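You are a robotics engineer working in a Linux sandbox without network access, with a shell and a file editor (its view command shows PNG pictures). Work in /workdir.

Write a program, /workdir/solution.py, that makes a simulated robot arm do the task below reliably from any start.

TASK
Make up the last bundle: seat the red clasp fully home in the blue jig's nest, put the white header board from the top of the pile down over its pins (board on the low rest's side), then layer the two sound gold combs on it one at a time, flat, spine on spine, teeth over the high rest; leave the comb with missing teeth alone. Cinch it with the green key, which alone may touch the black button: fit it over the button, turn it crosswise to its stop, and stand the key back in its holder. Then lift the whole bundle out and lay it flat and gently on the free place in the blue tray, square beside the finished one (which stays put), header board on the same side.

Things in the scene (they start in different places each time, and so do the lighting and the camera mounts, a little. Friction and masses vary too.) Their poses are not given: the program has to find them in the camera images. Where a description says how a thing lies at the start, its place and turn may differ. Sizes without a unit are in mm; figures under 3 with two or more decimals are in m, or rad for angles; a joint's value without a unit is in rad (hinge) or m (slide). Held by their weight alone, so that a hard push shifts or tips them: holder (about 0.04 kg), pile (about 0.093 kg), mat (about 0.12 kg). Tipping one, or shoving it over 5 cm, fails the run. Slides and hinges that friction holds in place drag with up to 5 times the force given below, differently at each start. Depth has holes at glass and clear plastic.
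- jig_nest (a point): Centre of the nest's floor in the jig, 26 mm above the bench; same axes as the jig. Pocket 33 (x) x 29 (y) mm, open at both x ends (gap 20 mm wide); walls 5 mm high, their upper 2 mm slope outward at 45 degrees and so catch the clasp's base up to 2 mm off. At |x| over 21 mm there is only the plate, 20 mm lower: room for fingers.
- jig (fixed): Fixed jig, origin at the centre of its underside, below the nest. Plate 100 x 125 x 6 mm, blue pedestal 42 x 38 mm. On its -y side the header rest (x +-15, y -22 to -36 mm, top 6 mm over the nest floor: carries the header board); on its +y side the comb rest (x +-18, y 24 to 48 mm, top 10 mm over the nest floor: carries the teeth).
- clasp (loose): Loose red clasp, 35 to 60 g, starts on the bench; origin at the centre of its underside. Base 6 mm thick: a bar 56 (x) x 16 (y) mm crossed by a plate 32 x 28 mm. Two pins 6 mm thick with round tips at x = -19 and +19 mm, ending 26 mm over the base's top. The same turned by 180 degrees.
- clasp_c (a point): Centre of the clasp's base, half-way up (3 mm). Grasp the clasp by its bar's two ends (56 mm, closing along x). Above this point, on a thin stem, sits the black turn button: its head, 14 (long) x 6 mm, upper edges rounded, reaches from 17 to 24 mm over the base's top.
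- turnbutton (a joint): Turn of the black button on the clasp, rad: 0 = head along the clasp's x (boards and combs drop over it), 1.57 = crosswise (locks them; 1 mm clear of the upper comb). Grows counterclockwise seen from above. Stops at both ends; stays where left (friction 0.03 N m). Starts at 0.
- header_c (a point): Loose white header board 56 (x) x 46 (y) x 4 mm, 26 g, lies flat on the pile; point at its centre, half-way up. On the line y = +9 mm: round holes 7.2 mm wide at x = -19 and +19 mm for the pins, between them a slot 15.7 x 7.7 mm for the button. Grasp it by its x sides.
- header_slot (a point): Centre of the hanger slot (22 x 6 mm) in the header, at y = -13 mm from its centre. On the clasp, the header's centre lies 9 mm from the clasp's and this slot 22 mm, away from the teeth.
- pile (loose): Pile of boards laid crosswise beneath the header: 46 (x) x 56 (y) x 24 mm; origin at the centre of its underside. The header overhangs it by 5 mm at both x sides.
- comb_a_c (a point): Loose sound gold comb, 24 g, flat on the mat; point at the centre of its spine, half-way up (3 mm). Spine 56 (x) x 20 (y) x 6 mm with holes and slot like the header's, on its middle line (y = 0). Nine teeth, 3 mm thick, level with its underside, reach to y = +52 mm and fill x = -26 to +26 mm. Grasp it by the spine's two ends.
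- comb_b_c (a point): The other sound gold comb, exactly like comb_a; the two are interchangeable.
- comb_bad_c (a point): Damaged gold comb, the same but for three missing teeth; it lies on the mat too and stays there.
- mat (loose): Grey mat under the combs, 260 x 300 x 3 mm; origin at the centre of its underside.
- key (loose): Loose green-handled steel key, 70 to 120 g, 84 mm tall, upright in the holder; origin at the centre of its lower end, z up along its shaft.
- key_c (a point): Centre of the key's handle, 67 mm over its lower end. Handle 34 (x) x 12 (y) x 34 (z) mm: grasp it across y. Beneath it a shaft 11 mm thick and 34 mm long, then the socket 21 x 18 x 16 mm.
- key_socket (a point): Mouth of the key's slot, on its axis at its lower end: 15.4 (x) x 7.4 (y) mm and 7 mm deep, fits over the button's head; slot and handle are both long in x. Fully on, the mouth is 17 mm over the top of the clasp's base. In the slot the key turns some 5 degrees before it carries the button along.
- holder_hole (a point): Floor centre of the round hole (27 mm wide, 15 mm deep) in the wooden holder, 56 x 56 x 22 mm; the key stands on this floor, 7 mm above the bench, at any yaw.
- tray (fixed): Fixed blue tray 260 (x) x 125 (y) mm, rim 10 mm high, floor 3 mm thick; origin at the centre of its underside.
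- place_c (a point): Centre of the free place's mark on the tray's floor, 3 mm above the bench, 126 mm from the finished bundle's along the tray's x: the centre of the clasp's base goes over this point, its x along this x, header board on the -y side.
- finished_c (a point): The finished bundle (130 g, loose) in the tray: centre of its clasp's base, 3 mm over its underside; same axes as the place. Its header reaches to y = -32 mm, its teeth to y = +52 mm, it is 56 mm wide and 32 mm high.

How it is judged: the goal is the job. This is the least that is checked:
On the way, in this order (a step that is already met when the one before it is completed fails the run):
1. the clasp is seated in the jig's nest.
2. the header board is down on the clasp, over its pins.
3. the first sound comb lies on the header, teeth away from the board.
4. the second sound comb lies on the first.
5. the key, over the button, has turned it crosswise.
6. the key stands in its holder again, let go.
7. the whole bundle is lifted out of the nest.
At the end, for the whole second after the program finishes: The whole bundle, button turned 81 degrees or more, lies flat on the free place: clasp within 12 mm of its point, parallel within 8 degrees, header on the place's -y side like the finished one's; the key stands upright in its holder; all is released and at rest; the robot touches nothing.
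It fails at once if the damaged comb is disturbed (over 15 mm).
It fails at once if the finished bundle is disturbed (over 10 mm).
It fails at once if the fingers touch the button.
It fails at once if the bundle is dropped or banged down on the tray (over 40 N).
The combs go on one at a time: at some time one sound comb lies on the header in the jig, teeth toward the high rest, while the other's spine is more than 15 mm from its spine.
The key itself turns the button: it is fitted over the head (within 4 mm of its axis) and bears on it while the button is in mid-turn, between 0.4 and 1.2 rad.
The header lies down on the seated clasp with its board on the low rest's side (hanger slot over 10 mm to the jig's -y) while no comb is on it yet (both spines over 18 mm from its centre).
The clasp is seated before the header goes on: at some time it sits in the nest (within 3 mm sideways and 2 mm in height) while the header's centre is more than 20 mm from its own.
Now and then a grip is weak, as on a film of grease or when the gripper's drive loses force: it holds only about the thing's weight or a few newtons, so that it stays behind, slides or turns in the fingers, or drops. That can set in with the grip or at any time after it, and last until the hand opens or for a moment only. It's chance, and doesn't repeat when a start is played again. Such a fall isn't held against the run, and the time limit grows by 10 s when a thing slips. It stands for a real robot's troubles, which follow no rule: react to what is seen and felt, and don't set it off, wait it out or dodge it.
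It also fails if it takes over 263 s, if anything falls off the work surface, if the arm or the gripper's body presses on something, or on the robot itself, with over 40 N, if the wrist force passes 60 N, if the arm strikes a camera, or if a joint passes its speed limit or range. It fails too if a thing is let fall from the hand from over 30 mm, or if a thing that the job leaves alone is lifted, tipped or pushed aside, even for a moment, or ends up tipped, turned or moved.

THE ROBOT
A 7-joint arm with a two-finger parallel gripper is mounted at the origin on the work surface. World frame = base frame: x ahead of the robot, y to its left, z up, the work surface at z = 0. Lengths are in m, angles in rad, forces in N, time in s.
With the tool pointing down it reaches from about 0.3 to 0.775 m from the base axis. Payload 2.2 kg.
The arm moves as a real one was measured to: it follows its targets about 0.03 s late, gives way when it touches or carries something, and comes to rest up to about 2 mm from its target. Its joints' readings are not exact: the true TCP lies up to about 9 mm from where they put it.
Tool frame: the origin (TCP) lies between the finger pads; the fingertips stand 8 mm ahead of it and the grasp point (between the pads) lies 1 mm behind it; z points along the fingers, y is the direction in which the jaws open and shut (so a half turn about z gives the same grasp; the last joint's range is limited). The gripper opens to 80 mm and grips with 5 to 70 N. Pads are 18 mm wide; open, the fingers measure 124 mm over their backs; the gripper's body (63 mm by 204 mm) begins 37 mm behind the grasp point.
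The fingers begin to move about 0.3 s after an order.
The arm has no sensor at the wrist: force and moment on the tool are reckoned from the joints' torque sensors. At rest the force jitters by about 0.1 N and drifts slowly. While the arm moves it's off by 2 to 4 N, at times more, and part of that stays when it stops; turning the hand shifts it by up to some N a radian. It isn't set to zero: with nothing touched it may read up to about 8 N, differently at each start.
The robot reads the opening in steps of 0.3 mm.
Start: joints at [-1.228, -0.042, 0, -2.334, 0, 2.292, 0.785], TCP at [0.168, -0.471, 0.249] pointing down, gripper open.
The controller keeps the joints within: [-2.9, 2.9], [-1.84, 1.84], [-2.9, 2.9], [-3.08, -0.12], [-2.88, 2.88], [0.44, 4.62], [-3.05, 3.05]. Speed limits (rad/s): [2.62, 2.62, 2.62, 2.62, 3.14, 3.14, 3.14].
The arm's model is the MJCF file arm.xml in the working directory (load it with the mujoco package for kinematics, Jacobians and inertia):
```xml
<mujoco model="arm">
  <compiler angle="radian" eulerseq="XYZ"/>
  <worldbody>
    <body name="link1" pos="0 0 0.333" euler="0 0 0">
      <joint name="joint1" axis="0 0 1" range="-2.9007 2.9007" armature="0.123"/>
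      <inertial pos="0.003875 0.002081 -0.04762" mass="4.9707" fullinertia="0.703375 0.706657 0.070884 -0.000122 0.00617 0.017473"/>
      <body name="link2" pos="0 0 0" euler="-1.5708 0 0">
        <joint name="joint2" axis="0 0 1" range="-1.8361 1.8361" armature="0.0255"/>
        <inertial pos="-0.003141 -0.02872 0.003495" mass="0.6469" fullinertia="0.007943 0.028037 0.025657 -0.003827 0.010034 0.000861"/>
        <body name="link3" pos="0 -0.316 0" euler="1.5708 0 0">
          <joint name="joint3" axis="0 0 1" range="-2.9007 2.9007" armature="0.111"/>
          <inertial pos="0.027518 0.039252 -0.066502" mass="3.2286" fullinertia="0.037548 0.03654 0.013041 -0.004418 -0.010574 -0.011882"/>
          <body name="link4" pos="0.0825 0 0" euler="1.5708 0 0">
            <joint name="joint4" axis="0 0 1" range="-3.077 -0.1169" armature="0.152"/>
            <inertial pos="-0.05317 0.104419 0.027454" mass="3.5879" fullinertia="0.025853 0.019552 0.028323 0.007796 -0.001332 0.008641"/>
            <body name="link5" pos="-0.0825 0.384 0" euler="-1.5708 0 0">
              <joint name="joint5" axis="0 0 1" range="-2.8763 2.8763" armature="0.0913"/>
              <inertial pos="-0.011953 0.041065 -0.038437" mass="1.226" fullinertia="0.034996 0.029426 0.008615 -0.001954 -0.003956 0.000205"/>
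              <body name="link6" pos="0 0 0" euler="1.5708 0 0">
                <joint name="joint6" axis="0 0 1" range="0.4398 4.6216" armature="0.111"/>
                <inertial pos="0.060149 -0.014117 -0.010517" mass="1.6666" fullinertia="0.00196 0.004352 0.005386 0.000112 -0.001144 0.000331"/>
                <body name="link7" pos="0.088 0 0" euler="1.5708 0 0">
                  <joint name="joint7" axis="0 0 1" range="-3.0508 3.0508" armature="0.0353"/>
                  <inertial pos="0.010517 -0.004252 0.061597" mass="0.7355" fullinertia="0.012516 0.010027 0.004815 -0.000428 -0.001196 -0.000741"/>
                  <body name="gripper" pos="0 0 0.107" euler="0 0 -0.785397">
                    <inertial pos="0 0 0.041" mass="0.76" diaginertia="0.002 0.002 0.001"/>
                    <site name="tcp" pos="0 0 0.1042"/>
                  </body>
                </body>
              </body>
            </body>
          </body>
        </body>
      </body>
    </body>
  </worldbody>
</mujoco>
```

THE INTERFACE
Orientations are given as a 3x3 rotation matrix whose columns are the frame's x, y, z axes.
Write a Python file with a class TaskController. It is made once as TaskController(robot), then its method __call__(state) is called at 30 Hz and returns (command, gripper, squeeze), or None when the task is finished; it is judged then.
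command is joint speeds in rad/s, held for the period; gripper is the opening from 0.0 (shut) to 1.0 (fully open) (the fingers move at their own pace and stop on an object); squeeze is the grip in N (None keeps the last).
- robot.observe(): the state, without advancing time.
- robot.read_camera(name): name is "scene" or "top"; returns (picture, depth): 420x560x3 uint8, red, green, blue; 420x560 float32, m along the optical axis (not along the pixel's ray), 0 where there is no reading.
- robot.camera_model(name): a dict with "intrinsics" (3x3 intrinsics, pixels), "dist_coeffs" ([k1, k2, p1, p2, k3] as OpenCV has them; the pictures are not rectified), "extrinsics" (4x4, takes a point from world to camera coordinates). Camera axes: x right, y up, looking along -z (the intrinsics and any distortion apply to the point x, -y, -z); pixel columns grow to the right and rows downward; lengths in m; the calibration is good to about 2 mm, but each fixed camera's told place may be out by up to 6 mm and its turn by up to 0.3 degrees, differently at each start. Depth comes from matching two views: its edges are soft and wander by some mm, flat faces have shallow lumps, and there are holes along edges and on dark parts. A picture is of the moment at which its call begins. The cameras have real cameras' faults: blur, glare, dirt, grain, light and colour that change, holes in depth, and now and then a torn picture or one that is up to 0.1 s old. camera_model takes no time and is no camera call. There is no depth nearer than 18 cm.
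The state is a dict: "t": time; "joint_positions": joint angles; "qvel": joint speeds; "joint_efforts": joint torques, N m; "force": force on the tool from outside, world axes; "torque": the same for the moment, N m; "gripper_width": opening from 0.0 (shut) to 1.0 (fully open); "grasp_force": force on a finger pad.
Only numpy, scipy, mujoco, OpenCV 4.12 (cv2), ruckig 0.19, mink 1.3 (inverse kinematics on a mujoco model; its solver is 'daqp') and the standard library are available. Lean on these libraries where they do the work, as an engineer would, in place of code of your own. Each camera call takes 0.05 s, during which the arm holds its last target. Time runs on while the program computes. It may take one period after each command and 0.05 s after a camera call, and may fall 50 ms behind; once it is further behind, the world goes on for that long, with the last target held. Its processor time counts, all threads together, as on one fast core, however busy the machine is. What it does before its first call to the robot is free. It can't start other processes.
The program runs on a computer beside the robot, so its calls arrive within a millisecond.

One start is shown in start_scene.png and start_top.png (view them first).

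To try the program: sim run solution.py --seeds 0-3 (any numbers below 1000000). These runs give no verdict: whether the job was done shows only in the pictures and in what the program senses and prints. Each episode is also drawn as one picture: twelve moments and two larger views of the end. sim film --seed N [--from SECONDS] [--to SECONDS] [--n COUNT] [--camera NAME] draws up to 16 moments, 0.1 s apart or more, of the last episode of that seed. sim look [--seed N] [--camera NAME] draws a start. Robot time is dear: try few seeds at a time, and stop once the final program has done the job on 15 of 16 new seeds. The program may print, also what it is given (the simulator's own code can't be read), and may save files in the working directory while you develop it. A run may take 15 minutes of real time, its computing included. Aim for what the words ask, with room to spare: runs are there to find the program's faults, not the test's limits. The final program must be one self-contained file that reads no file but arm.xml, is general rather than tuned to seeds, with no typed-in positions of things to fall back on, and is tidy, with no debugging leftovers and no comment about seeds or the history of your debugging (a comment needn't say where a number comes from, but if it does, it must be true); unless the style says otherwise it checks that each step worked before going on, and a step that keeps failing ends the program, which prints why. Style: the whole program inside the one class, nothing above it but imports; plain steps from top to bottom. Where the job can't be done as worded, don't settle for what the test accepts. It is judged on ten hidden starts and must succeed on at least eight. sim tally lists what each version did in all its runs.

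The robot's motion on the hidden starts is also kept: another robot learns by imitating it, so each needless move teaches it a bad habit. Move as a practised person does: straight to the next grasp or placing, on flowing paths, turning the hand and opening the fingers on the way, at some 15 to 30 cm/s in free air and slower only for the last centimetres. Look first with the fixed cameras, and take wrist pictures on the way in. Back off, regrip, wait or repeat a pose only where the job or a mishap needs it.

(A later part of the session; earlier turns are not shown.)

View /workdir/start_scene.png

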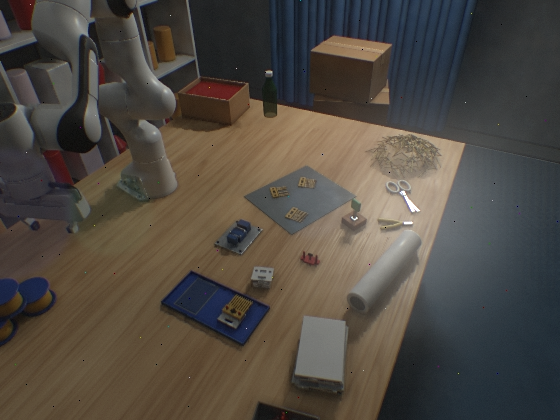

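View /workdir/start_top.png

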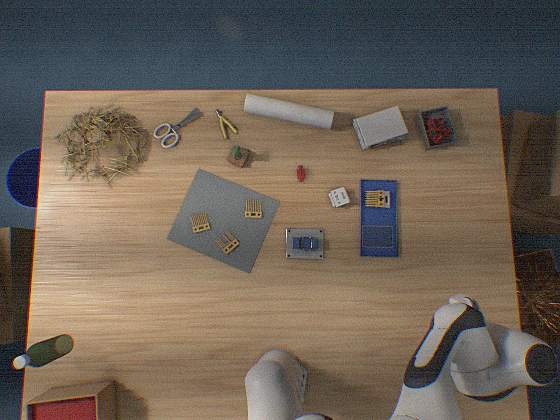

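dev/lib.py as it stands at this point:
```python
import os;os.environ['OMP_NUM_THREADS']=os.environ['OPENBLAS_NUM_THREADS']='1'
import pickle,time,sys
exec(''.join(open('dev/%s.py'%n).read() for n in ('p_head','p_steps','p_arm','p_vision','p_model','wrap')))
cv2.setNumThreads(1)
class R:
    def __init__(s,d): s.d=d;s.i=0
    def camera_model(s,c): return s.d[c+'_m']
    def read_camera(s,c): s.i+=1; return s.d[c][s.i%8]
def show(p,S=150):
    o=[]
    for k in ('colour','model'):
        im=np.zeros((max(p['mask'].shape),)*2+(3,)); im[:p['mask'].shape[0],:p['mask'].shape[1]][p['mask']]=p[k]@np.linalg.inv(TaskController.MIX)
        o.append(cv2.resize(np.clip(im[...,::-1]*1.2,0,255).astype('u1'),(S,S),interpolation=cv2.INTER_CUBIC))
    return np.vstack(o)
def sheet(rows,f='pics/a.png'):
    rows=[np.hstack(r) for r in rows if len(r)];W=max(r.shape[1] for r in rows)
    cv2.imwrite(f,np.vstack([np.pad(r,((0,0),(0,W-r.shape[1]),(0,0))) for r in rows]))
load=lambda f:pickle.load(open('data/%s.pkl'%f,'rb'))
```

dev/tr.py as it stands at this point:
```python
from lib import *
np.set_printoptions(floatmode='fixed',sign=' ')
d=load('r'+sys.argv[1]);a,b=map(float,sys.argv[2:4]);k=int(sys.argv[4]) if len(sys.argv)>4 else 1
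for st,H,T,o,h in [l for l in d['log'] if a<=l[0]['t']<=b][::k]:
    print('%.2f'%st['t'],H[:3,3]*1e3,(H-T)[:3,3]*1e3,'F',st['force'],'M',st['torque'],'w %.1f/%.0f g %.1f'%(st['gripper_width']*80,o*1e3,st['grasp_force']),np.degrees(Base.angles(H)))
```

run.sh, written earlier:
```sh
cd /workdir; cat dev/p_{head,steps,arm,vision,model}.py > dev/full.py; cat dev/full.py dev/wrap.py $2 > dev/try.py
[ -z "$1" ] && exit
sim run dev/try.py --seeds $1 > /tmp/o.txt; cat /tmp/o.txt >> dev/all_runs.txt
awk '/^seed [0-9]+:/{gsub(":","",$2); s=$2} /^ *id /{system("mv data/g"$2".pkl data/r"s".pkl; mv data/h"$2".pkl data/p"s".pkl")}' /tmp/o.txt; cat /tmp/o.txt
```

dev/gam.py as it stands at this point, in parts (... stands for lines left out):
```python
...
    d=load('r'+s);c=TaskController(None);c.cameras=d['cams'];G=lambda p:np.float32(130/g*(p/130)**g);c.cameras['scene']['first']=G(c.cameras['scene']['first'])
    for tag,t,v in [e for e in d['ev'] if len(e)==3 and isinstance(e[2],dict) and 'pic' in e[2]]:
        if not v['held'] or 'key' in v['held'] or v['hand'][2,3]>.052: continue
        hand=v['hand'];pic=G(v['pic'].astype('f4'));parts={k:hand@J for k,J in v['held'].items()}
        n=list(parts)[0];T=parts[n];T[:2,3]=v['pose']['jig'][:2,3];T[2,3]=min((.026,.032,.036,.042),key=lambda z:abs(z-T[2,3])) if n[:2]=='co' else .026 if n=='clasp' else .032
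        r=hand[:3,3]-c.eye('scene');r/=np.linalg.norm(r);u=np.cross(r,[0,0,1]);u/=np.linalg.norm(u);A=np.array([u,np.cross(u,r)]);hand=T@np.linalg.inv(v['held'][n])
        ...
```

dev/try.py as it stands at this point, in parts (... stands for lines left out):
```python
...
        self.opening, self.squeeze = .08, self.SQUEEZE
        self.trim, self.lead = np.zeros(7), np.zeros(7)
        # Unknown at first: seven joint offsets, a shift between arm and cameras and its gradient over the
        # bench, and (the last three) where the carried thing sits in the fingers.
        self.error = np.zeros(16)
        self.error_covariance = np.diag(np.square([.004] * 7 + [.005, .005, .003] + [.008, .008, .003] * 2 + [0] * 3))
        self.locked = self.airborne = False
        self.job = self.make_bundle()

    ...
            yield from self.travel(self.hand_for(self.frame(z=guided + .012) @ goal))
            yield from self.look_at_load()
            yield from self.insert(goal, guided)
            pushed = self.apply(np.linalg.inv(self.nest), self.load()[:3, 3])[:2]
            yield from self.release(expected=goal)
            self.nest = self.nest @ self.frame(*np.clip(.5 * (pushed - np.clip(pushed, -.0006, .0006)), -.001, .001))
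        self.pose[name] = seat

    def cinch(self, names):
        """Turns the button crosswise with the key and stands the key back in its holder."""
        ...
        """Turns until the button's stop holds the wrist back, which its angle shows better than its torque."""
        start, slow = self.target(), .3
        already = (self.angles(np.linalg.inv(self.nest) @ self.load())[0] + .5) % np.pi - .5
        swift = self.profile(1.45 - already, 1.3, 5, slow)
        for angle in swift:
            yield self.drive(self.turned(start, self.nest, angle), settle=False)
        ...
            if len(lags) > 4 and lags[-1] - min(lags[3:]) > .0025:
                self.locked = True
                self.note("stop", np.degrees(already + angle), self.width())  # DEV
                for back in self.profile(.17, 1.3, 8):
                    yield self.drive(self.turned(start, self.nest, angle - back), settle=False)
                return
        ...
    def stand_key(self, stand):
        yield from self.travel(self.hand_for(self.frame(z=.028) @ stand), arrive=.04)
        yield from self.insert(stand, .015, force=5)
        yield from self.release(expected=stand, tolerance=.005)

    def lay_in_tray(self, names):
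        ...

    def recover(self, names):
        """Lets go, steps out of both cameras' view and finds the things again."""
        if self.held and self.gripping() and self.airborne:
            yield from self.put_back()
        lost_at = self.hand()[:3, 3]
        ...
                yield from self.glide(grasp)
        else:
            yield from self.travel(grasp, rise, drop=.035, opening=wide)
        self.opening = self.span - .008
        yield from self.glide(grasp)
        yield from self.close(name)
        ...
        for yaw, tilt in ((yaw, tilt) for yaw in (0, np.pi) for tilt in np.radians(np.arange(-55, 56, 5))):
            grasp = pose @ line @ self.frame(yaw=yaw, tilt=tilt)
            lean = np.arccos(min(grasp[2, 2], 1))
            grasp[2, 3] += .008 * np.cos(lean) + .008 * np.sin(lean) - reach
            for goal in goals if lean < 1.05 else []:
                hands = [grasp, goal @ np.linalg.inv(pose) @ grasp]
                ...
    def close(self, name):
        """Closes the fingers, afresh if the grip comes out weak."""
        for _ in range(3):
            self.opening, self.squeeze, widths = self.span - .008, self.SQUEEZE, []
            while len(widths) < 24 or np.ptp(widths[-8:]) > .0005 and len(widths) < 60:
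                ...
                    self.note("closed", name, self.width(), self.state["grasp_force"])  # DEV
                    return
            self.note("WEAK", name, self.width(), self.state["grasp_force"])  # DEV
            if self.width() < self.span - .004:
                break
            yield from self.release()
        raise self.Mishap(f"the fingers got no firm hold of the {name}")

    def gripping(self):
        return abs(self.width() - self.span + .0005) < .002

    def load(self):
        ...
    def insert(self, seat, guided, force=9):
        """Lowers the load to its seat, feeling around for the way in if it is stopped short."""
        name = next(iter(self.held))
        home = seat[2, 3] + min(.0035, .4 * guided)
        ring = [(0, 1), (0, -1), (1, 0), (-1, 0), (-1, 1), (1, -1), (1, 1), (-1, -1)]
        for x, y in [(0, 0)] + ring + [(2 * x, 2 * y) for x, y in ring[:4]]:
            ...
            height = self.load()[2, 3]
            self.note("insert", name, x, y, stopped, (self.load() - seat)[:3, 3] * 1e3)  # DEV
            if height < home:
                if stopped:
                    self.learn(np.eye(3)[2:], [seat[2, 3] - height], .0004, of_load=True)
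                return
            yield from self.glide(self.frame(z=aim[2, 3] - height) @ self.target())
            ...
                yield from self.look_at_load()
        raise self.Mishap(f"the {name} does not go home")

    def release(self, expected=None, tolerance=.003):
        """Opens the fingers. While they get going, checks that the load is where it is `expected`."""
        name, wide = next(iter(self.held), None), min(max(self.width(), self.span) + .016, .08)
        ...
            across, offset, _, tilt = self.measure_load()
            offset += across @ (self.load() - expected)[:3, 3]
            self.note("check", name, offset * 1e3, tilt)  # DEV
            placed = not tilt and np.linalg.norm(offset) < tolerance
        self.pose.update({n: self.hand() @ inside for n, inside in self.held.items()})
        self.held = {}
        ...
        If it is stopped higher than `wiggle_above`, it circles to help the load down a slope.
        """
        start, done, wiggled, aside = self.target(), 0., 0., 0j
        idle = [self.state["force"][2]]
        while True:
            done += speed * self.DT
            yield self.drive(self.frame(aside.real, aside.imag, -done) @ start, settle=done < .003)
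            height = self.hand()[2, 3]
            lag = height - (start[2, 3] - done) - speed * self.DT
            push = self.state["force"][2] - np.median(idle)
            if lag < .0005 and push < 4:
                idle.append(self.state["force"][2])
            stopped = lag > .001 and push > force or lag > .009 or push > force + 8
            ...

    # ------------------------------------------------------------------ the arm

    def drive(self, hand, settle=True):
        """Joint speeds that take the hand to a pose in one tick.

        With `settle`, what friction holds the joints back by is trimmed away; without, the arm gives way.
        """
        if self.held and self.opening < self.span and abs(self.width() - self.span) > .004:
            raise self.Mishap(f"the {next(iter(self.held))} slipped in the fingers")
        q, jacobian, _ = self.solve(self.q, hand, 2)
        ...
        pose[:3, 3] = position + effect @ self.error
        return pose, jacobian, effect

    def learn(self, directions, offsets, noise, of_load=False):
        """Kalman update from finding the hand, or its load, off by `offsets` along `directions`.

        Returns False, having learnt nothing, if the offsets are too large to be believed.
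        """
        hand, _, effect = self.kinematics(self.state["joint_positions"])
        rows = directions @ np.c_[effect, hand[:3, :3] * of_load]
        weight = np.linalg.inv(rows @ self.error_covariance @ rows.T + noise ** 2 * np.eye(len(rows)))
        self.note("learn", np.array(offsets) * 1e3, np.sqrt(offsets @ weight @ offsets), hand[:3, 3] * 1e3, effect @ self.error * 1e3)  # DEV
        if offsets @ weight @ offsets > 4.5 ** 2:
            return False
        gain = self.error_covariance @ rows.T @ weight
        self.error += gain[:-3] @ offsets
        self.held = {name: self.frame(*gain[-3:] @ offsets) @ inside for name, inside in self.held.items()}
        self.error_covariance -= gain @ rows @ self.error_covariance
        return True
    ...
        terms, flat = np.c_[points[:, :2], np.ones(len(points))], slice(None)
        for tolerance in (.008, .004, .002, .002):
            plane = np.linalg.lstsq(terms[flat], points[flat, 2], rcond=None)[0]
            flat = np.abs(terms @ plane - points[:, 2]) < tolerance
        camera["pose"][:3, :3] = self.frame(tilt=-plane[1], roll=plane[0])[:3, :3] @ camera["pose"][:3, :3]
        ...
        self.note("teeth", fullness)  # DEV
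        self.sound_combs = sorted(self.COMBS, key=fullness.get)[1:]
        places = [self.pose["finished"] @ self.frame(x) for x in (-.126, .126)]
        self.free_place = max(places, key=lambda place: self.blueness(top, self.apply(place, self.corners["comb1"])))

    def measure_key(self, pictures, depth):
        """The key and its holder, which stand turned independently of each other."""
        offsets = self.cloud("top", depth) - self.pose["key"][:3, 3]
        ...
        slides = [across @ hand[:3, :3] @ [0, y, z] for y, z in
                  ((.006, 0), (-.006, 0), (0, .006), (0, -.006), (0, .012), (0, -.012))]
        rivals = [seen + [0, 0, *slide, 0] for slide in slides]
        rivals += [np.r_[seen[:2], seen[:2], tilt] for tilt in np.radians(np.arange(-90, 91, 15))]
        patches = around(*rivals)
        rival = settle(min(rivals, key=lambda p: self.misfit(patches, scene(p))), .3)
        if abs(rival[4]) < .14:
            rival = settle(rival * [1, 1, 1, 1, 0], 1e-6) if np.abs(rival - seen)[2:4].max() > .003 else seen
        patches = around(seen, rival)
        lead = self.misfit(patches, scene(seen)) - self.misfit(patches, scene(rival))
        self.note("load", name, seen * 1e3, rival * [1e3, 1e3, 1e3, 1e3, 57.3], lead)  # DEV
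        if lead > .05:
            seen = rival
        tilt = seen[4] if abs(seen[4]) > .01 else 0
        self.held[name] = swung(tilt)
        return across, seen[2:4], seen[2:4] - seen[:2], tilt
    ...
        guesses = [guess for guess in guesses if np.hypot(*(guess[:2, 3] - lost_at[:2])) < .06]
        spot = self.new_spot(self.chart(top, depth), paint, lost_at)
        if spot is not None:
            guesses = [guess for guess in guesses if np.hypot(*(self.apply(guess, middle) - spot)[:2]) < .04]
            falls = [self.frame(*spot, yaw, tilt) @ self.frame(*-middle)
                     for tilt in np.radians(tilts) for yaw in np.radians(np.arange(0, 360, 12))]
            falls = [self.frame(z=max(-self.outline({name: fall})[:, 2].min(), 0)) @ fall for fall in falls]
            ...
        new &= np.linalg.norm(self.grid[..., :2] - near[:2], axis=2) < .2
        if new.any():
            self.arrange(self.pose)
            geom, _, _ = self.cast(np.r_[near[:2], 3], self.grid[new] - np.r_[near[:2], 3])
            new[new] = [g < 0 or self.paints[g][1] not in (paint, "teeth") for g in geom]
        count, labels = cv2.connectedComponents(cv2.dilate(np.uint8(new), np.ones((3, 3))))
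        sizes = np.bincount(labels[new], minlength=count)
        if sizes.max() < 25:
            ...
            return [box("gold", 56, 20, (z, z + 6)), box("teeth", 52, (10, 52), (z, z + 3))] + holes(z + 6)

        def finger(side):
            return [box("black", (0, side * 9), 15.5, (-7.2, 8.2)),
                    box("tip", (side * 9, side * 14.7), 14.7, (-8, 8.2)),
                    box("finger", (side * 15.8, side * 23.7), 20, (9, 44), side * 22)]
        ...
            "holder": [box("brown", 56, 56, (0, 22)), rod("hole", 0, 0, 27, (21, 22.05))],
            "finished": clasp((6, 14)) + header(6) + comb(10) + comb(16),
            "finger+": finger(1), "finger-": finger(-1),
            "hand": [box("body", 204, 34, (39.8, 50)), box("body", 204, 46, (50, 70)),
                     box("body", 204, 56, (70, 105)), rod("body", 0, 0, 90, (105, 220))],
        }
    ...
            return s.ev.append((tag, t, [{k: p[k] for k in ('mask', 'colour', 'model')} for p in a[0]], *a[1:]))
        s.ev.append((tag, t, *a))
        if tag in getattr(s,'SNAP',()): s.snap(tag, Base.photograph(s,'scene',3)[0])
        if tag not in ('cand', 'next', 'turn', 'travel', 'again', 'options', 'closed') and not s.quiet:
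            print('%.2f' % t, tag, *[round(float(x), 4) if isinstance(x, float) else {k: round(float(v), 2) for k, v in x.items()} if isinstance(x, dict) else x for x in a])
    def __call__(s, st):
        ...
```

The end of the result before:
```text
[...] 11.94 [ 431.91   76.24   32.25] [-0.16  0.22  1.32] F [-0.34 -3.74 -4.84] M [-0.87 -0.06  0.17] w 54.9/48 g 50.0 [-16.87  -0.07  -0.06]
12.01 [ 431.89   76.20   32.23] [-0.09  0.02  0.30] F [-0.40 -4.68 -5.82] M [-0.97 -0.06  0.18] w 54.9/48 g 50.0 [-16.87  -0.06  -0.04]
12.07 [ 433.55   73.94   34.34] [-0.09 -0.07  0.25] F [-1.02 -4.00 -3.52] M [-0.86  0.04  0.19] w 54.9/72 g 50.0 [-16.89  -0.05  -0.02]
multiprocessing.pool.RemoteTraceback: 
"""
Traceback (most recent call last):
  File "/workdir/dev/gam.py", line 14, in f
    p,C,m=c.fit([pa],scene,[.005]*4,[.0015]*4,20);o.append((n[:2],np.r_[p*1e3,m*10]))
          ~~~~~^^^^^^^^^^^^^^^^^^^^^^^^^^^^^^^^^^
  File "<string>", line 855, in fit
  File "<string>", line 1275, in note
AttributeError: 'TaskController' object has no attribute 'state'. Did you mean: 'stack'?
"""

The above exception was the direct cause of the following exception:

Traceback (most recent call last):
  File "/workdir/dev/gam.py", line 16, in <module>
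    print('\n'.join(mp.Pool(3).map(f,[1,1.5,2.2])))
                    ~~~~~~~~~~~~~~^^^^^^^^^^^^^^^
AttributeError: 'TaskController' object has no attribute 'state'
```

```bash
cd /workdir; sed -i "s/hand=v\['hand'\];pic=G/c.state=v['state'];hand=v['hand'];pic=G/" dev/gam.py; python dev/gam.py; cat > dev/weak.py <<'E'
from lib import *
import itertools
for s in sys.argv[1:]:
    L=load('r'+s)['log']
    for k,g in itertools.groupby(L,lambda l:bool(l[4]) and l[3]<l[0]['gripper_width']*.08-.002 and l[0]['grasp_force']<42):
        g=list(g)
        if k: print(s,g[0][4],'%.2f-%.2f'%(g[0][0]['t'],g[-1][0]['t']),'%.1f'%np.median([l[0]['grasp_force'] for l in g]),'w %.1f'%(g[-1][0]['gripper_width']*80))
E
python dev/weak.py 0 1 2 3 4 10; python dev/tr.py 0 21.6 22.1; python dev/tr.py 2 10.5 11.1 2
```

```text
1 cl [-0.46  1.27  0.09  0.07  2.1 ] [0.35 1.29 0.06 0.14 0.2 ]
1 he [-0.05  1.6   0.5  -0.04  2.48] [0.27 0.51 0.57 0.49 0.15]
1 co [ 0.51  1.48  1.28 -0.23  2.9 ] [0.26 0.36 0.91 0.37 0.42]
1.5 cl [-0.51  1.22  0.02  0.03  2.04] [0.27 1.31 0.07 0.17 0.23]
1.5 he [-0.06  1.55  0.56 -0.1   2.43] [0.26 0.38 0.57 0.59 0.22]
1.5 co [ 0.52  1.41  1.25 -0.42  2.73] [0.24 0.39 0.67 0.46 0.43]
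2.2 cl [-0.63  1.14 -0.03  0.03  2.06] [0.35 1.3  0.1  0.29 0.26]
2.2 he [-0.13  1.57  0.68 -0.32  2.45] [0.32 0.13 0.35 0.55 0.31]
2.2 co [ 0.45  1.28  1.44 -0.22  2.56] [0.25 0.41 1.73 0.33 0.43]
0 ['clasp'] 8.22-11.74 15.3 w 55.5
0 ['comb2'] 21.79-21.96 3.8 w 54.6
2 ['clasp'] 7.84-10.88 6.0 w 55.5
2 ['header'] 14.22-14.36 5.7 w 55.5
21.62 [ 582.16  271.12   11.47] [ 0.24  0.19 -0.55] F [-1.75 -4.38 -5.45] M [-0.90  0.11  0.21] w 54.9/48 g 50.0 [-2.79  0.03 -0.02]
21.66 [ 582.16  271.15   11.51] [ 0.24  0.22 -0.68] F [-1.71 -3.87 -6.01] M [-0.81  0.10  0.19] w 54.9/48 g 50.0 [-2.79  0.04 -0.02]
21.69 [ 582.18  271.13   11.69] [ 0.26  0.20 -0.92] F [-1.86 -4.00 -5.80] M [-0.84  0.12  0.21] w 54.9/48 g 50.0 [-2.80  0.04 -0.03]
21.73 [ 582.05  271.07   12.15] [ 0.13  0.13 -1.30] F [-1.52 -4.38 -6.58] M [-0.91  0.07  0.22] w 54.9/48 g 50.0 [-2.85  0.04  0.00]
21.76 [ 581.88  270.97   13.00] [-0.04  0.04 -1.84] F [-0.08 -2.62 -6.56] M [-0.61 -0.20  0.11] w 54.9/48 g 50.0 [-2.91  0.04  0.04]
21.79 [ 581.83  270.92   14.36] [-0.09 -0.02 -2.54] F [-0.91 -3.02 -6.76] M [-0.67 -0.04  0.13] w 54.9/48 g 37.5 [-2.92  0.04  0.05]
21.82 [ 581.91  270.95   16.28] [-0.02  0.01 -3.48] F [-1.63 -4.88 -7.24] M [-0.98  0.08  0.25] w 55.5/48 g 11.8 [-2.90  0.04  0.03]
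21.86 [ 582.08  271.02   18.78] [ 0.15  0.08 -4.59] F [-2.14 -7.13 -8.52] M [-1.36  0.09  0.33] w 55.5/48 g 4.4 [-2.88  0.04 -0.00]
21.89 [ 582.29  271.10   21.90] [ 0.37  0.17 -5.69] F [-0.49 -6.34 -9.11] M [-1.29 -0.23  0.30] w 55.5/48 g 3.3 [-2.88  0.03 -0.04]
21.93 [ 582.51  271.17   25.59] [ 0.59  0.23 -6.70] F [-1.21 -3.97 -6.39] M [-0.83  0.01  0.18] w 55.5/48 g 3.0 [-2.87  0.03 -0.07]
21.96 [ 582.69  271.20   29.76] [ 0.77  0.26 -7.58] F [ -2.90  -3.25 -10.01] M [-0.81  0.19  0.19] w 54.6/48 g 2.5 [-2.87  0.02 -0.08]
21.99 [ 582.87  271.19   34.34] [ 0.95  0.25 -3.00] F [-1.18 -4.44 -7.61] M [-0.91 -0.03  0.21] w 51.4/72 g 0.0 [-2.87  0.01 -0.10]
22.02 [ 583.03  271.12   37.64] [ 1.11  0.19  0.31] F [-2.74 -5.82 -0.78] M [-1.15  0.26  0.24] w 49.8/72 g 0.0 [-2.88  0.02 -0.13]
22.06 [ 583.78  271.42   39.10] [ 1.86  0.49  1.77] F [-1.08 -4.03 -5.19] M [-0.88  0.02  0.24] w 48.8/72 g 0.0 [-2.89  0.09 -0.28]
22.09 [ 583.31  271.20   38.83] [ 1.39  0.26  1.50] F [-1.55 -4.03 -6.32] M [-0.86  0.06  0.22] w 48.5/72 g 0.0 [-2.88  0.04 -0.20]
10.51 [563.37 -98.89  39.55] [-0.23  0.11  1.10] F [-2.47 -0.37 -4.81] M [ 0.09  0.28 -0.08] w 55.5/48 g 6.0 [-14.10   0.03   0.02]
10.57 [563.34 -98.73  37.95] [-0.26  0.26  0.83] F [-1.88 -0.99 -4.92] M [ 0.11  0.29 -0.14] w 55.5/48 g 6.0 [-14.10   0.04   0.00]
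10.64 [563.46 -98.67  36.74] [-0.14  0.32  0.95] F [-0.67 -0.04 -4.35] M [ 0.06  0.33 -0.03] w 55.5/48 g 6.0 [-14.10   0.04  -0.00]
10.71 [563.50 -98.66  35.67] [-0.10  0.33  1.21] F [ 0.88  1.29 -3.93] M [ 0.00  0.36  0.11] w 55.5/48 g 6.0 [-14.10   0.03   0.01]
10.78 [563.52 -98.66  34.51] [-0.08  0.34  1.38] F [-0.84 -0.00 -3.00] M [ 0.06  0.30 -0.04] w 55.5/48 g 6.0 [-14.10   0.03   0.01]
10.84 [563.53 -98.67  33.39] [-0.07  0.32  1.60] F [-2.34 -1.75 -2.99] M [ 0.16  0.32 -0.16] w 55.5/48 g 6.0 [-14.10   0.03   0.01]
10.91 [563.63 -98.69  32.72] [ 0.03  0.31  2.26] F [-6.43 -0.73  2.68] M [ 0.26  1.32 -0.13] w 54.9/48 g 50.0 [-14.10   0.02  -0.02]
10.97 [563.61 -98.71  32.70] [ 0.01  0.29  3.58] F [-5.88 -0.48  3.40] M [ 0.37  1.30 -0.13] w 54.9/48 g 50.0 [-14.10  -0.00  -0.02]
11.04 [563.62 -98.73  32.82] [ 0.02  0.16  2.52] F [-2.20 -0.82 -5.04] M [ 0.27  0.52 -0.14] w 54.9/48 g 50.0 [-14.10  -0.02  -0.02]
```

```bash
cd /workdir; cat > dev/ed.py <<'E'
class F:
    def __init__(s,n): s.n='dev/%s.py'%n; s.s=open(s.n).read()
    def r(s,a,b):
        assert a in s.s,a
        s.s=s.s.replace(a,b); open(s.n,'w').write(s.s); return s
    def cut(s,a,b,new):
        i=s.s.index(a); j=s.s.index(b,i) if b else len(s.s)
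        s.s=s.s[:i]+new+s.s[j:]; open(s.n,'w').write(s.s); return s
M,S,A,V,W=[F(n) for n in ('p_model','p_steps','p_arm','p_vision','wrap')]
E
python - <<'E'
exec(open('dev/ed.py').read())
M.r("(-7.2, 8.2)","(-5.8, 9.6)").r("(-8, 8.2)","(-6.5, 9.6)").r("(9, 44)","(10, 46)").r("(39.8, 50)","(41.2, 50)")
S.r("[.008, .008, .003] * 2 + [0] * 3))","[.008, .008, .003] * 2\n                                                  + [.0006] * 2 + [0] * 3))")
S.r("bench, and (the last three) where the carried thing sits in the fingers.","bench. The covariance also covers the nest's place (2) and the load's place in the fingers (3).")
S.cut("            pushed = self.apply(","        self.pose[name] = seat","            yield from self.release(expected=goal)\n")
S.r("        self.pose[name] = seat\n","        self.pose[name] = self.nest @ self.frame(z=height)\n")
S.r("1.45 - already","1.55 - already").r("> .0025:","> .0015:").r("self.profile(.17, 1.3, 8)","self.profile(.22, 1.3, 8)")
S.r("expected=stand, tolerance=.005","expected=stand").r("expected=None, tolerance=.003","expected=None").r("< tolerance","< .0045")
S.r("min(.0035, .4 * guided)","min(.005, .4 * guided)")
S.cut("                if stopped:\n","                return\n","                self.learn_from_seating(seat, stopped)\n")
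S.r("    def release(",'''    def learn_from_seating(self, seat, stopped):
        """A seated load is at its seat, give or take its play. A hand that went too deep may have slid on it."""
        miss = (seat - self.load())[:3, 3]
        if stopped and "header" not in self.held:
            self.learn(np.eye(3)[2:], miss[2:], max(.0004, 1.5 * miss[2] - .001), of_load=True)
        if np.linalg.norm((seat - self.nest)[:2, 3]) < .005:
            miss = (seat - self.load())[:2, 3]
            self.learn(np.eye(3)[:2], miss - np.clip(miss, -.0006, .0006), .0005, of_load=True, from_nest=True)

    def release(''')
S.r("self.span - .008","self.span - .009").r("return abs(self.width() - self.span + .0005) < .002",'return -.006 < self.width() - self.span < .001 and self.state["grasp_force"] > .1').r("self.width() < self.span - .004","self.width() < self.span - .006")
S.r("        if self.held and self.gripping() and","        yield from self.brake()\n        if self.held and self.gripping() and")
S.r("np.sin(lean) - reach",'np.sin(lean) - reach - .003 * lean * (name == "header")')
A.r("abs(self.width() - self.span) > .004:","not -.006 < self.width() - self.span < .004:")
A.r("of_load=False):","of_load=False, from_nest=False):").r("np.c_[effect, hand","np.c_[effect, -np.eye(3)[:, :2] * from_nest, hand").r("        self.error += gain[:-3] @ offsets\n","        self.error += gain[:-5] @ offsets\n        self.nest = self.frame(*gain[-5:-3] @ offsets) @ self.nest\n")
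A.r("    def hold(",'''    def brake(self):
        """Comes to rest smoothly from whatever move was broken off."""
        where = self.coordinates(self.target())
        step = where - self.coordinates(self.kinematics(self.last_q)[0])
        for share in np.linspace(1, 0, 3 + int(np.linalg.norm(step[:3]) / .0015))[1:]:
            where = where + share * step
            yield self.drive(self.frame(*where), watch=False)

    def hold(''').r("def drive(self, hand, settle=True)","def drive(self, hand, settle=True, watch=True)").r("if self.held and self.opening <","if watch and self.held and self.opening <")
A.r("the arm gives way.\n","the arm gives way.\n        With `watch`, losing the load is a mishap.\n")
A.r('''        idle = [self.state["force"][2]]
''','''        idle, pushes = [self.state["force"][2]], [0.]
''').r('''            push = self.state["force"][2] - np.median(idle)
            if lag < .0005 and push < 4:''','''            pushes.append(self.state["force"][2] - np.median(idle))
            push = min(pushes[-2:])
            if lag < .0005 and pushes[-1] < 4:''')
V.r('''        rival = settle(min(rivals, key=lambda p: self.misfit(patches, scene(p))), .3)
        if abs(rival[4]) < .14:
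            rival = settle(rival * [1, 1, 1, 1, 0], 1e-6) if np.abs(rival - seen)[2:4].max() > .003 else seen
        patches = around(seen, rival)
        lead = self.misfit(patches, scene(seen)) - self.misfit(patches, scene(rival))
        self.note("load", name, seen * 1e3, rival * [1e3, 1e3, 1e3, 1e3, 57.3], lead)  # DEV
        if lead > .05:
            seen = rival
''','''        misfits = [self.misfit(patches, scene(p)) for p in rivals]
        self.note("load", name, seen * 1e3, self.misfit(patches, scene(seen)) - min(misfits))  # DEV
        if min(misfits) < self.misfit(patches, scene(seen)):
            rival = settle(rivals[np.argmin(misfits)], .3)
            if abs(rival[4]) < .14:
                rival = settle(rival * [1, 1, 1, 1, 0], 1e-6)
            patches = around(seen, rival)
            lead = self.misfit(patches, scene(seen)) - self.misfit(patches, scene(rival))
            self.note("rival", rival * [1e3, 1e3, 1e3, 1e3, 57.3], lead)  # DEV
            if lead > .05:
                seen = rival
''').r("        rivals += [np.r_[seen[:2], seen[:2], tilt] for tilt in np.radians(np.arange(-90, 91, 15))]\n",'''        swings = np.radians([8, 16, 25, 35] if name == "key" else [12, 25, 42, 60, 80])
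        rivals += [np.r_[seen[:2], seen[:2], tilt] for tilt in [*swings, *-swings]]
''')
V.r('''        self.free_place = max(''','''        for camera in self.cameras:
            self.clear_backdrop(camera)
        self.free_place = max(''').r("    def measure_key(",'''    def clear_backdrop(self, camera):
        """Paints the things that will be moved out of a camera's first picture."""
        picture = self.cameras[camera]["first"]
        covered = np.zeros(picture.shape[:2], np.uint8)
        for name in ["clasp", "header", "key", *self.sound_combs]:
            patch = self.patch(camera, picture, self.outline({name: self.pose[name]}), 1)
            self.arrange({name: self.pose[name]})
            u, v = patch["pixels"][(self.cast(patch["eye"], patch["rays"])[0] >= 0).reshape(-1, 9).any(1)].T
            covered[v, u] = 1
        covered = cv2.dilate(covered, np.ones((3, 3)))
        filled = cv2.inpaint(np.uint8(np.minimum(picture, 255)), covered, 3, cv2.INPAINT_TELEA)
        self.cameras[camera]["first"] = np.where(covered[..., None], filled, picture)

    def measure_key(''')
V.r("            guesses = [guess for guess in guesses if np.hypot(*(self.apply(guess, middle) - spot)[:2]) < .04]\n","")
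V.r('''            geom, _, _ = self.cast(np.r_[near[:2], 3], self.grid[new] - np.r_[near[:2], 3])
            new[new] = [g < 0 or self.paints[g][1] not in (paint, "teeth") for g in geom]
''','''            around = cv2.dilate(np.uint8(new), np.ones((3, 3))) > 0
            geom, distance, _ = self.cast(np.r_[near[:2], 3], self.grid[around] - np.r_[near[:2], 3])
            known = np.full(new.shape, -1.)
            known[around] = np.where(geom < 0, -1, 3 - 3 * distance)
            new &= chart[..., 0] * .03 > cv2.dilate(known, np.ones((3, 3))) + .003
''')
W.r("'options', 'closed')","'options', 'closed', 'teeth', 'press', 'learn')")
E
sed -i 's/^sim run dev\/try.py --seeds $1 > \/tmp\/o.txt/sim run dev\/try.py --seeds $1 | sed "s\/(forces smoothed.*limit)\/\/" > \/tmp\/o.txt/' dev/run.sh
bash dev/run.sh 1; bash dev/run.sh 5-9; python dev/weak.py 1 5 6 7 8 9
```

```text
seed 1: ran (58.5 s, 3.32 s of it while the program computed)
  peaks : {'wrist_N': 11.78, 'joint_speed': 0.84}
  printed:
    0.00 agree [-1.08+0.71j  0.26-0.39j -0.36-0.33j  0.56+0.31j  0.09+0.11j  0.3 -0.38j -0.31+0.37j]
    0.00 grip clasp [0. 0.] 11.6471
    10.42 load clasp [ 1.02 -1.19  2.08 -1.88  0.  ] -0.0609
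    11.80 insert clasp 0 0 True [ 1.33 -1.19  0.2 ]
    11.87 load clasp [-0.89  0.23  0.17 -0.02 -0.  ] -0.0337
    11.87 check clasp [ 0.72 -0.82] 0
    12.25 grip header [35. 35.] 8.9984
    17.07 load header [-0.52  2.48  1.84  0.82  0.  ] -0.008
    19.12 insert header 0 0 True [ 0.64  1.1  -0.92]
    19.19 load header [-1.02  1.36 -1.62 -0.22 -0.  ] 0.0023
    19.19 rival [-1.03  1.52 -1.41 -0.28 -0.  ] 0.0101
    19.19 check header [-0.5  -0.57] 0
    19.70 grip comb1 [0. 0.] 8.7917
    24.23 load comb1 [-1.61 -0.11 -0.22  1.38  0.  ] -0.0737
    26.18 insert comb1 0 0 True [0.36 0.52 0.23]
    26.24 load comb1 [-1.89 -1.15 -0.76 -1.67  0.  ] -0.0172
    26.24 check comb1 [-0.18 -1.36] 0
    26.63 grip comb3 [0. 0.] 9.0
    32.03 load comb3 [-1.53 -0.37 -0.2   1.34  0.  ] -0.0422
    33.81 insert comb3 0 0 True [0.43 0.33 0.06]
    33.88 load comb3 [-1.47 -1.33 -0.24 -1.25  0.  ] -0.0055
    33.88 check comb3 [ 0.3  -1.17] 0
    34.27 grip key [0. 0.] 20.0
    38.73 load key [-6.85 -2.01 -3.35  1.07  0.  ] -0.0447
    40.37 insert key 0 0 True [ 0.18  0.22 -0.1 ]
    43.57 stop 115.7375 0.0118
    46.80 insert key 0 0 True [ 0.71 -0.15 14.74]
    47.23 load key [-1.51  0.67  0.97  0.25  0.  ] -0.0254
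    48.27 insert key 0 1 True [ 0.26  1.62 14.88]
    49.80 insert key 0 -1 True [-0.19 -0.49  0.48]
    49.87 load key [-2.89 -0.37 -0.22 -1.52 -0.  ] -0.0103
    49.87 check key [-0.5  -1.53] 0
    50.23 grip clasp [0. 0.] 15.7742
    56.97 laid [-1.05 -5.16 -0.  ] [ 1.59 -3.34]
    The bundle lies in the tray after 57.0 s.
    id 103645
seed 1 drawn, picture: /workdir/pics/film_25_1.png
1 run
seed 5: ran (57.62 s, 3.28 s of it while the program computed)
  peaks : {'wrist_N': 13.47, 'joint_speed': 0.75}
  printed:
    0.00 agree [-0.  +1.04j  0.37-0.88j -0.07+0.75j -0.16-0.18j  0.21-0.25j  0.1 -0.58j -0.32+0.38j]
    0.00 grip clasp [0. 0.] 16.0
    10.11 load clasp [ 0.5  -1.74 -0.15 -2.68 -0.  ] -0.0842
    11.61 insert clasp 0 0 True [ 0.35  0.74 -0.02]
    11.68 load clasp [-0.11 -0.44  0.26  0.06  0.  ] -0.0832
    11.68 check clasp [0.97 0.31] 0
    12.07 grip header [0. 0.] 9.0
    16.47 load header [-0.08  0.37  1.97  1.13  0.  ] -0.187
    18.46 insert header 0 0 True [ 0.04  0.07 -0.05]
    18.52 load header [-0.59 -0.4   0.13 -1.22 -0.  ] -0.0894
    18.52 check header [ 0.22 -1.28] 0
    18.91 grip comb3 [0. 0.] 8.9467
    24.44 load comb3 [-0.78 -0.03 -0.75 -0.84 -0.  ] -0.0085
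    26.41 insert comb3 0 0 True [ 0.57 -0.02 -0.08]
    26.48 load comb3 [-0.61 -0.45  0.93 -0.84 -0.  ] -0.0202
    26.48 check comb3 [ 1.39 -1.11] 0
    26.85 grip comb1 [0. 0.] 9.0
    33.22 load comb1 [-0.5   0.16 -1.33 -1.64  0.  ] -0.0278
    35.02 insert comb1 0 0 True [ 0.74  0.69 -0.26]
    35.08 load comb1 [-0.13  0.11  0.11 -0.55  0.  ] -0.006
    35.08 check comb1 [ 1.08 -0.61] 0
    35.47 grip key [0. 0.] 20.0
    40.23 load key [-0.37  2.13  0.25  2.38  0.  ] -0.0919
    41.84 insert key 0 0 True [0.17 0.56 0.17]
    44.74 stop 110.5809 0.0118
    48.58 insert key 0 0 True [ 0.6  -0.02  0.57]
    48.64 load key [-0.13  1.33 -1.23  0.39  0.  ] -0.039
    48.64 check key [-0.7   0.48] 0
    49.00 grip clasp [0. 0.] 15.9977
    56.03 laid [ 1.43 -1.83 -0.  ] [ 2.43 -2.42]
    The bundle lies in the tray after 56.0 s.
    id 42603
seed 6: ran (55.39 s, 3.89 s of it while the program computed)
  peaks : {'wrist_N': 13.5, 'joint_speed': 0.66}
  printed:
    0.00 agree [ 0.16-0.35j -0.25-0.21j  0.01-0.17j  0.14+0.41j -0.16+0.13j  0.06-0.12j  0.07+0.36j]
    0.00 grip clasp [0. 0.] 16.0
    9.76 load clasp [ 0.47 -1.7   2.74 -0.79 -0.  ] -0.0628
    11.28 insert clasp 0 0 True [0.18 0.22 0.17]
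    11.35 load clasp [-1.48 -0.49  0.23 -0.69  0.  ] -0.0438
    11.35 check clasp [ 0.52 -0.52] 0
    11.72 grip header [0. 0.] 9.0
    15.79 load header [-1.55 -0.66 -1.16 -0.94  0.  ] -0.0916
    17.79 insert header 0 0 True [0.33 0.16 0.17]
    17.86 load header [-1.31 -0.48  0.46 -0.51  0.  ] -0.0874
    17.86 check header [ 0.82 -0.43] 0
    18.26 grip comb1 [0. 0.] 8.9927
    23.29 load comb1 [-1.32 -0.13 -0.17 -1.13  0.  ] -0.0302
    25.27 insert comb1 0 0 True [ 0.79  0.42 -0.33]
    25.34 load comb1 [-1.05 -0.81 -0.48 -0.9   0.  ] -0.0029
    25.34 check comb1 [ 0.38 -1.25] 0
    25.74 grip comb3 [0. 0.] 9.0
    31.31 load comb3 [-1.36 -0.03  0.59  0.12  0.  ] -0.0392
    33.13 insert comb3 0 0 True [ 0.6   0.04 -0.38]
    33.20 load comb3 [-1.3  -0.83 -0.06 -0.1   0.  ] 0.0034
    33.20 rival [ -1.27  -0.77  -1.56  -1.65 -11.89] 0.0276
    33.20 check comb3 [ 0.42 -0.56] 0
    33.70 grip key [0. 0.] 20.0
    38.40 load key [-1.72  0.93 -1.64  0.52  0.  ] -0.1269
    39.98 insert key 0 0 True [-0.63  0.02 -0.37]
    43.04 stop 113.4456 0.0118
    46.74 insert key 0 0 True [ 0.56 -0.16  0.08]
    46.81 load key [-6.36 -2.44  1.51  2.02  0.  ] -0.0251
    46.81 check key [1.99 1.82] 0
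    47.17 grip clasp [0. 0.] 16.0
    53.81 laid [-0.71 -2.08  0.  ] [ 1.41 -4.28]
    The bundle lies in the tray after 53.8 s.
    id 240979
seed 7: ran (60.02 s, 7.05 s of it while the program computed)
  peaks : {'wrist_N': 10.97, 'joint_speed': 0.74}
  printed:
    0.00 agree [-0.63+0.48j  0.31-0.33j  0.12-0.5j   0.14+0.37j  0.09-0.33j -0.07-0.04j -0.11+0.48j]
    0.00 grip clasp [0. 0.] 10.0244
    9.95 load clasp [ 1.15 -0.61  3.3   0.41  0.  ] -0.1672
    11.38 insert clasp 0 0 True [0.14 0.35 0.2 ]
    11.44 load clasp [-1.39 -0.67  0.   -0.16 -0.  ] -0.0228
    11.44 check clasp [0.33 0.11] 0
    11.84 grip header [0. 0.] 9.0
    15.54 load header [-1.22 -0.39  0.12  0.52  0.  ] -0.2937
    17.51 insert header 0 0 True [0.39 0.05 0.26]
    17.57 load header [-1.43 -0.93 -0.32 -0.75 -0.  ] -0.2005
    17.57 check header [ 0.05 -0.64] 0
    17.98 grip comb1 [0. 0.] 8.9871
    23.01 load comb1 [-1.37 -0.85 -0.24  0.29 -0.  ] -0.064
    24.95 insert comb1 0 0 True [0.29 0.59 0.21]
    25.02 load comb1 [-1.46 -0.92 -0.13 -0.8  -0.  ] -0.0391
    25.02 check comb1 [ 0.38 -0.48] 0
    25.40 grip comb2 [0. 0.] 9.0
    31.10 load comb2 [-1.34 -0.85 -0.4  -0.1  -0.  ] -0.0588
    32.92 insert comb2 0 0 True [0.38 0.22 0.16]
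    32.99 load comb2 [-1.34 -0.78  0.03 -0.99 -0.  ] 0.0126
    32.99 rival [ -1.37  -0.79  -2.72 -16.48  -0.  ] -0.0174
    32.99 check comb2 [ 0.46 -0.89] 0
    33.82 grip key [0. 0.] 20.0
    38.05 load key [-2.9   3.31 -1.58  0.23  0.  ] -0.1038
    39.73 insert key 0 0 True [ 0.47  0.05 -0.48]
    42.63 stop 110.5809 0.0118
    46.30 insert key 0 0 True [0.89 0.01 0.21]
    46.37 load key [-4.04  4.07  0.91  0.12  0.  ] -0.1255
    46.37 check key [1.72 0.03] 0
    46.73 grip clasp [0. 0.] 9.6973
    53.06 laid [-0.6  -7.36  0.  ] [ 0.27 -1.34]
    At 53.1 s the bundle does not lie square on its place; looking again.
    55.44 found clasp [ 0.38 -0.26  0.01] [ 379.95 -277.16    0.92] [ 8.17 -4.9   1.36] 1.0495
    The bundle lies in the tray after 55.4 s.
    id 60104
seed 8: ran (53.77 s, 3.37 s of it while the program computed)
  peaks : {'wrist_N': 12.03, 'joint_speed': 0.66}
  printed:
    0.00 agree [-0.19+0.33j -0.14-0.34j -0.19-0.43j  0.28+0.31j  0.28+0.1j   0.07+0.21j -0.12-0.2j ]
    0.00 grip clasp [0. 0.] 16.0
    9.59 load clasp [ 2.01 -0.58  1.21 -2.28  0.  ] -0.0561
    11.05 insert clasp 0 0 True [-0.08  0.54 -0.25]
    11.12 load clasp [-0.    1.23 -0.32  0.2   0.  ] -0.1051
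    11.12 check clasp [-0.13  0.34] 0
    11.50 grip header [0. 0.] 9.0
    15.33 load header [0.54 0.69 0.11 1.35 0.  ] -0.2255
    17.36 insert header 0 0 True [-0.1   0.17  0.81]
    17.43 load header [ 0.66  0.46  1.15 -0.62 -0.  ] -0.2109
    17.43 check header [1.15 0.11] 0
    17.80 grip comb1 [0. 0.] 8.877
    22.50 load comb1 [ 0.46  0.61 -0.29 -0.28 -0.  ] -0.0294
    24.37 insert comb1 0 0 True [0.5  0.16 2.26]
    24.43 load comb1 [ 0.39  0.59  0.32 -0.63 -0.  ] -0.026
    24.43 check comb1 [0.94 0.69] 0
    24.82 grip comb3 [0. 0.] 9.0
    30.76 load comb3 [ 0.7   0.19  2.17  1.32 -0.  ] -0.0279
    32.81 insert comb3 0 0 True [ 0.43  0.66 -0.69]
    32.88 load comb3 [ 0.49  0.32  0.6  -0.57  0.  ] -0.0126
    32.88 check comb3 [ 1.26 -0.78] 0
    33.27 grip key [0. 0.] 20.0
    37.73 load key [0.2  0.6  0.63 1.17 0.  ] -0.2089
    39.42 insert key 0 0 True [-0.    0.45 -0.64]
    42.12 stop 107.1431 0.0118
    45.48 insert key 0 0 True [ 0.53 -0.09  0.67]
    45.55 load key [ 3.02  5.2   0.25 -0.   -0.  ] -0.0289
    45.55 check key [ 0.69 -0.  ] 0
    45.93 grip clasp [0. 0.] 16.0
    52.23 laid [ 0.71 -1.73 -0.  ] [ 0.5  -4.32]
    The bundle lies in the tray after 52.2 s.
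    id 359283
seed 9: ran (53.5 s, 2.8 s of it while the program computed)
  peaks : {'wrist_N': 11.33, 'joint_speed': 0.88}
  printed:
    0.00 agree [ 0.02+0.66j -0.11-0.19j -0.59-0.46j  0.34+0.05j -0.49+0.02j  0.41-0.05j  0.21+0.j  ]
    0.00 grip clasp [20. 20.] 6.0368
    9.07 load clasp [ 1.58  2.19  2.25  2.71 -0.  ] -0.1186
    10.49 insert clasp 0 0 True [0.18 0.23 0.6 ]
    10.56 load clasp [ 0.04 -1.12  0.14  0.14 -0.  ] -0.0671
    10.56 check clasp [0.4  0.68] 0
    10.94 grip header [20. 20.] 7.06
    14.88 load header [ 0.38 -0.35  1.69  0.02 -0.  ] -0.0503
    16.98 insert header 0 0 True [ 0.57  0.68 -0.95]
    17.04 load header [-0.39 -0.76  0.1  -0.56 -0.  ] 0.0018
    17.04 rival [-0.45 -0.82  0.16 -0.6  -0.  ] 0.0068
    17.04 check header [ 0.92 -1.03] 0
    17.65 grip comb2 [20. 20.] 8.7016
    22.62 load comb2 [-0.52 -0.38  0.35  0.65 -0.  ] -0.0412
    24.66 insert comb2 0 0 True [ 0.86  0.21 -0.88]
    24.73 load comb2 [-0.92 -0.99  0.45  0.23 -0.  ] -0.0227
    24.73 check comb2 [ 1.26 -0.51] 0
    25.11 grip comb1 [10. 10.] 6.4575
    29.77 load comb1 [-0.83 -0.14  0.62  0.62 -0.  ] -0.0506
    31.66 insert comb1 0 0 True [ 0.8   0.5  -0.81]
    31.73 load comb1 [-0.82 -0.59  0.09  0.04 -0.  ] -0.0058
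    31.73 check comb1 [ 0.93 -0.47] 0
    32.12 grip key [0. 0.] 20.0
    36.19 load key [-3.8   1.61 -0.41  0.31 -0.  ] -0.1137
    37.84 insert key 0 0 True [ 0.68  0.44 -0.27]
    40.77 stop 111.1538 0.0118
    44.58 insert key 0 0 True [ 1.04 -0.08  0.13]
    44.64 load key [-1.62  1.64  0.48  0.16 -0.  ] -0.0426
    44.64 check key [ 1.46 -0.02] 0
    45.02 grip clasp [20. 20.] 6.2604
    51.99 laid [0.98 0.83 0.  ] [ 1.11 -1.64]
    The bundle lies in the tray after 52.0 s.
    id 66263
seed 5 drawn, picture: /workdir/pics/film_30_5.png
seed 6 drawn, picture: /workdir/pics/film_30_6.png
seed 7 drawn, picture: /workdir/pics/film_30_7.png
seed 8 drawn, picture: /workdir/pics/film_30_8.png
seed 9 drawn, picture: /workdir/pics/film_30_9.png
5 run
8 ['comb1'] 20.87-20.97 8.9 w 55.5
```

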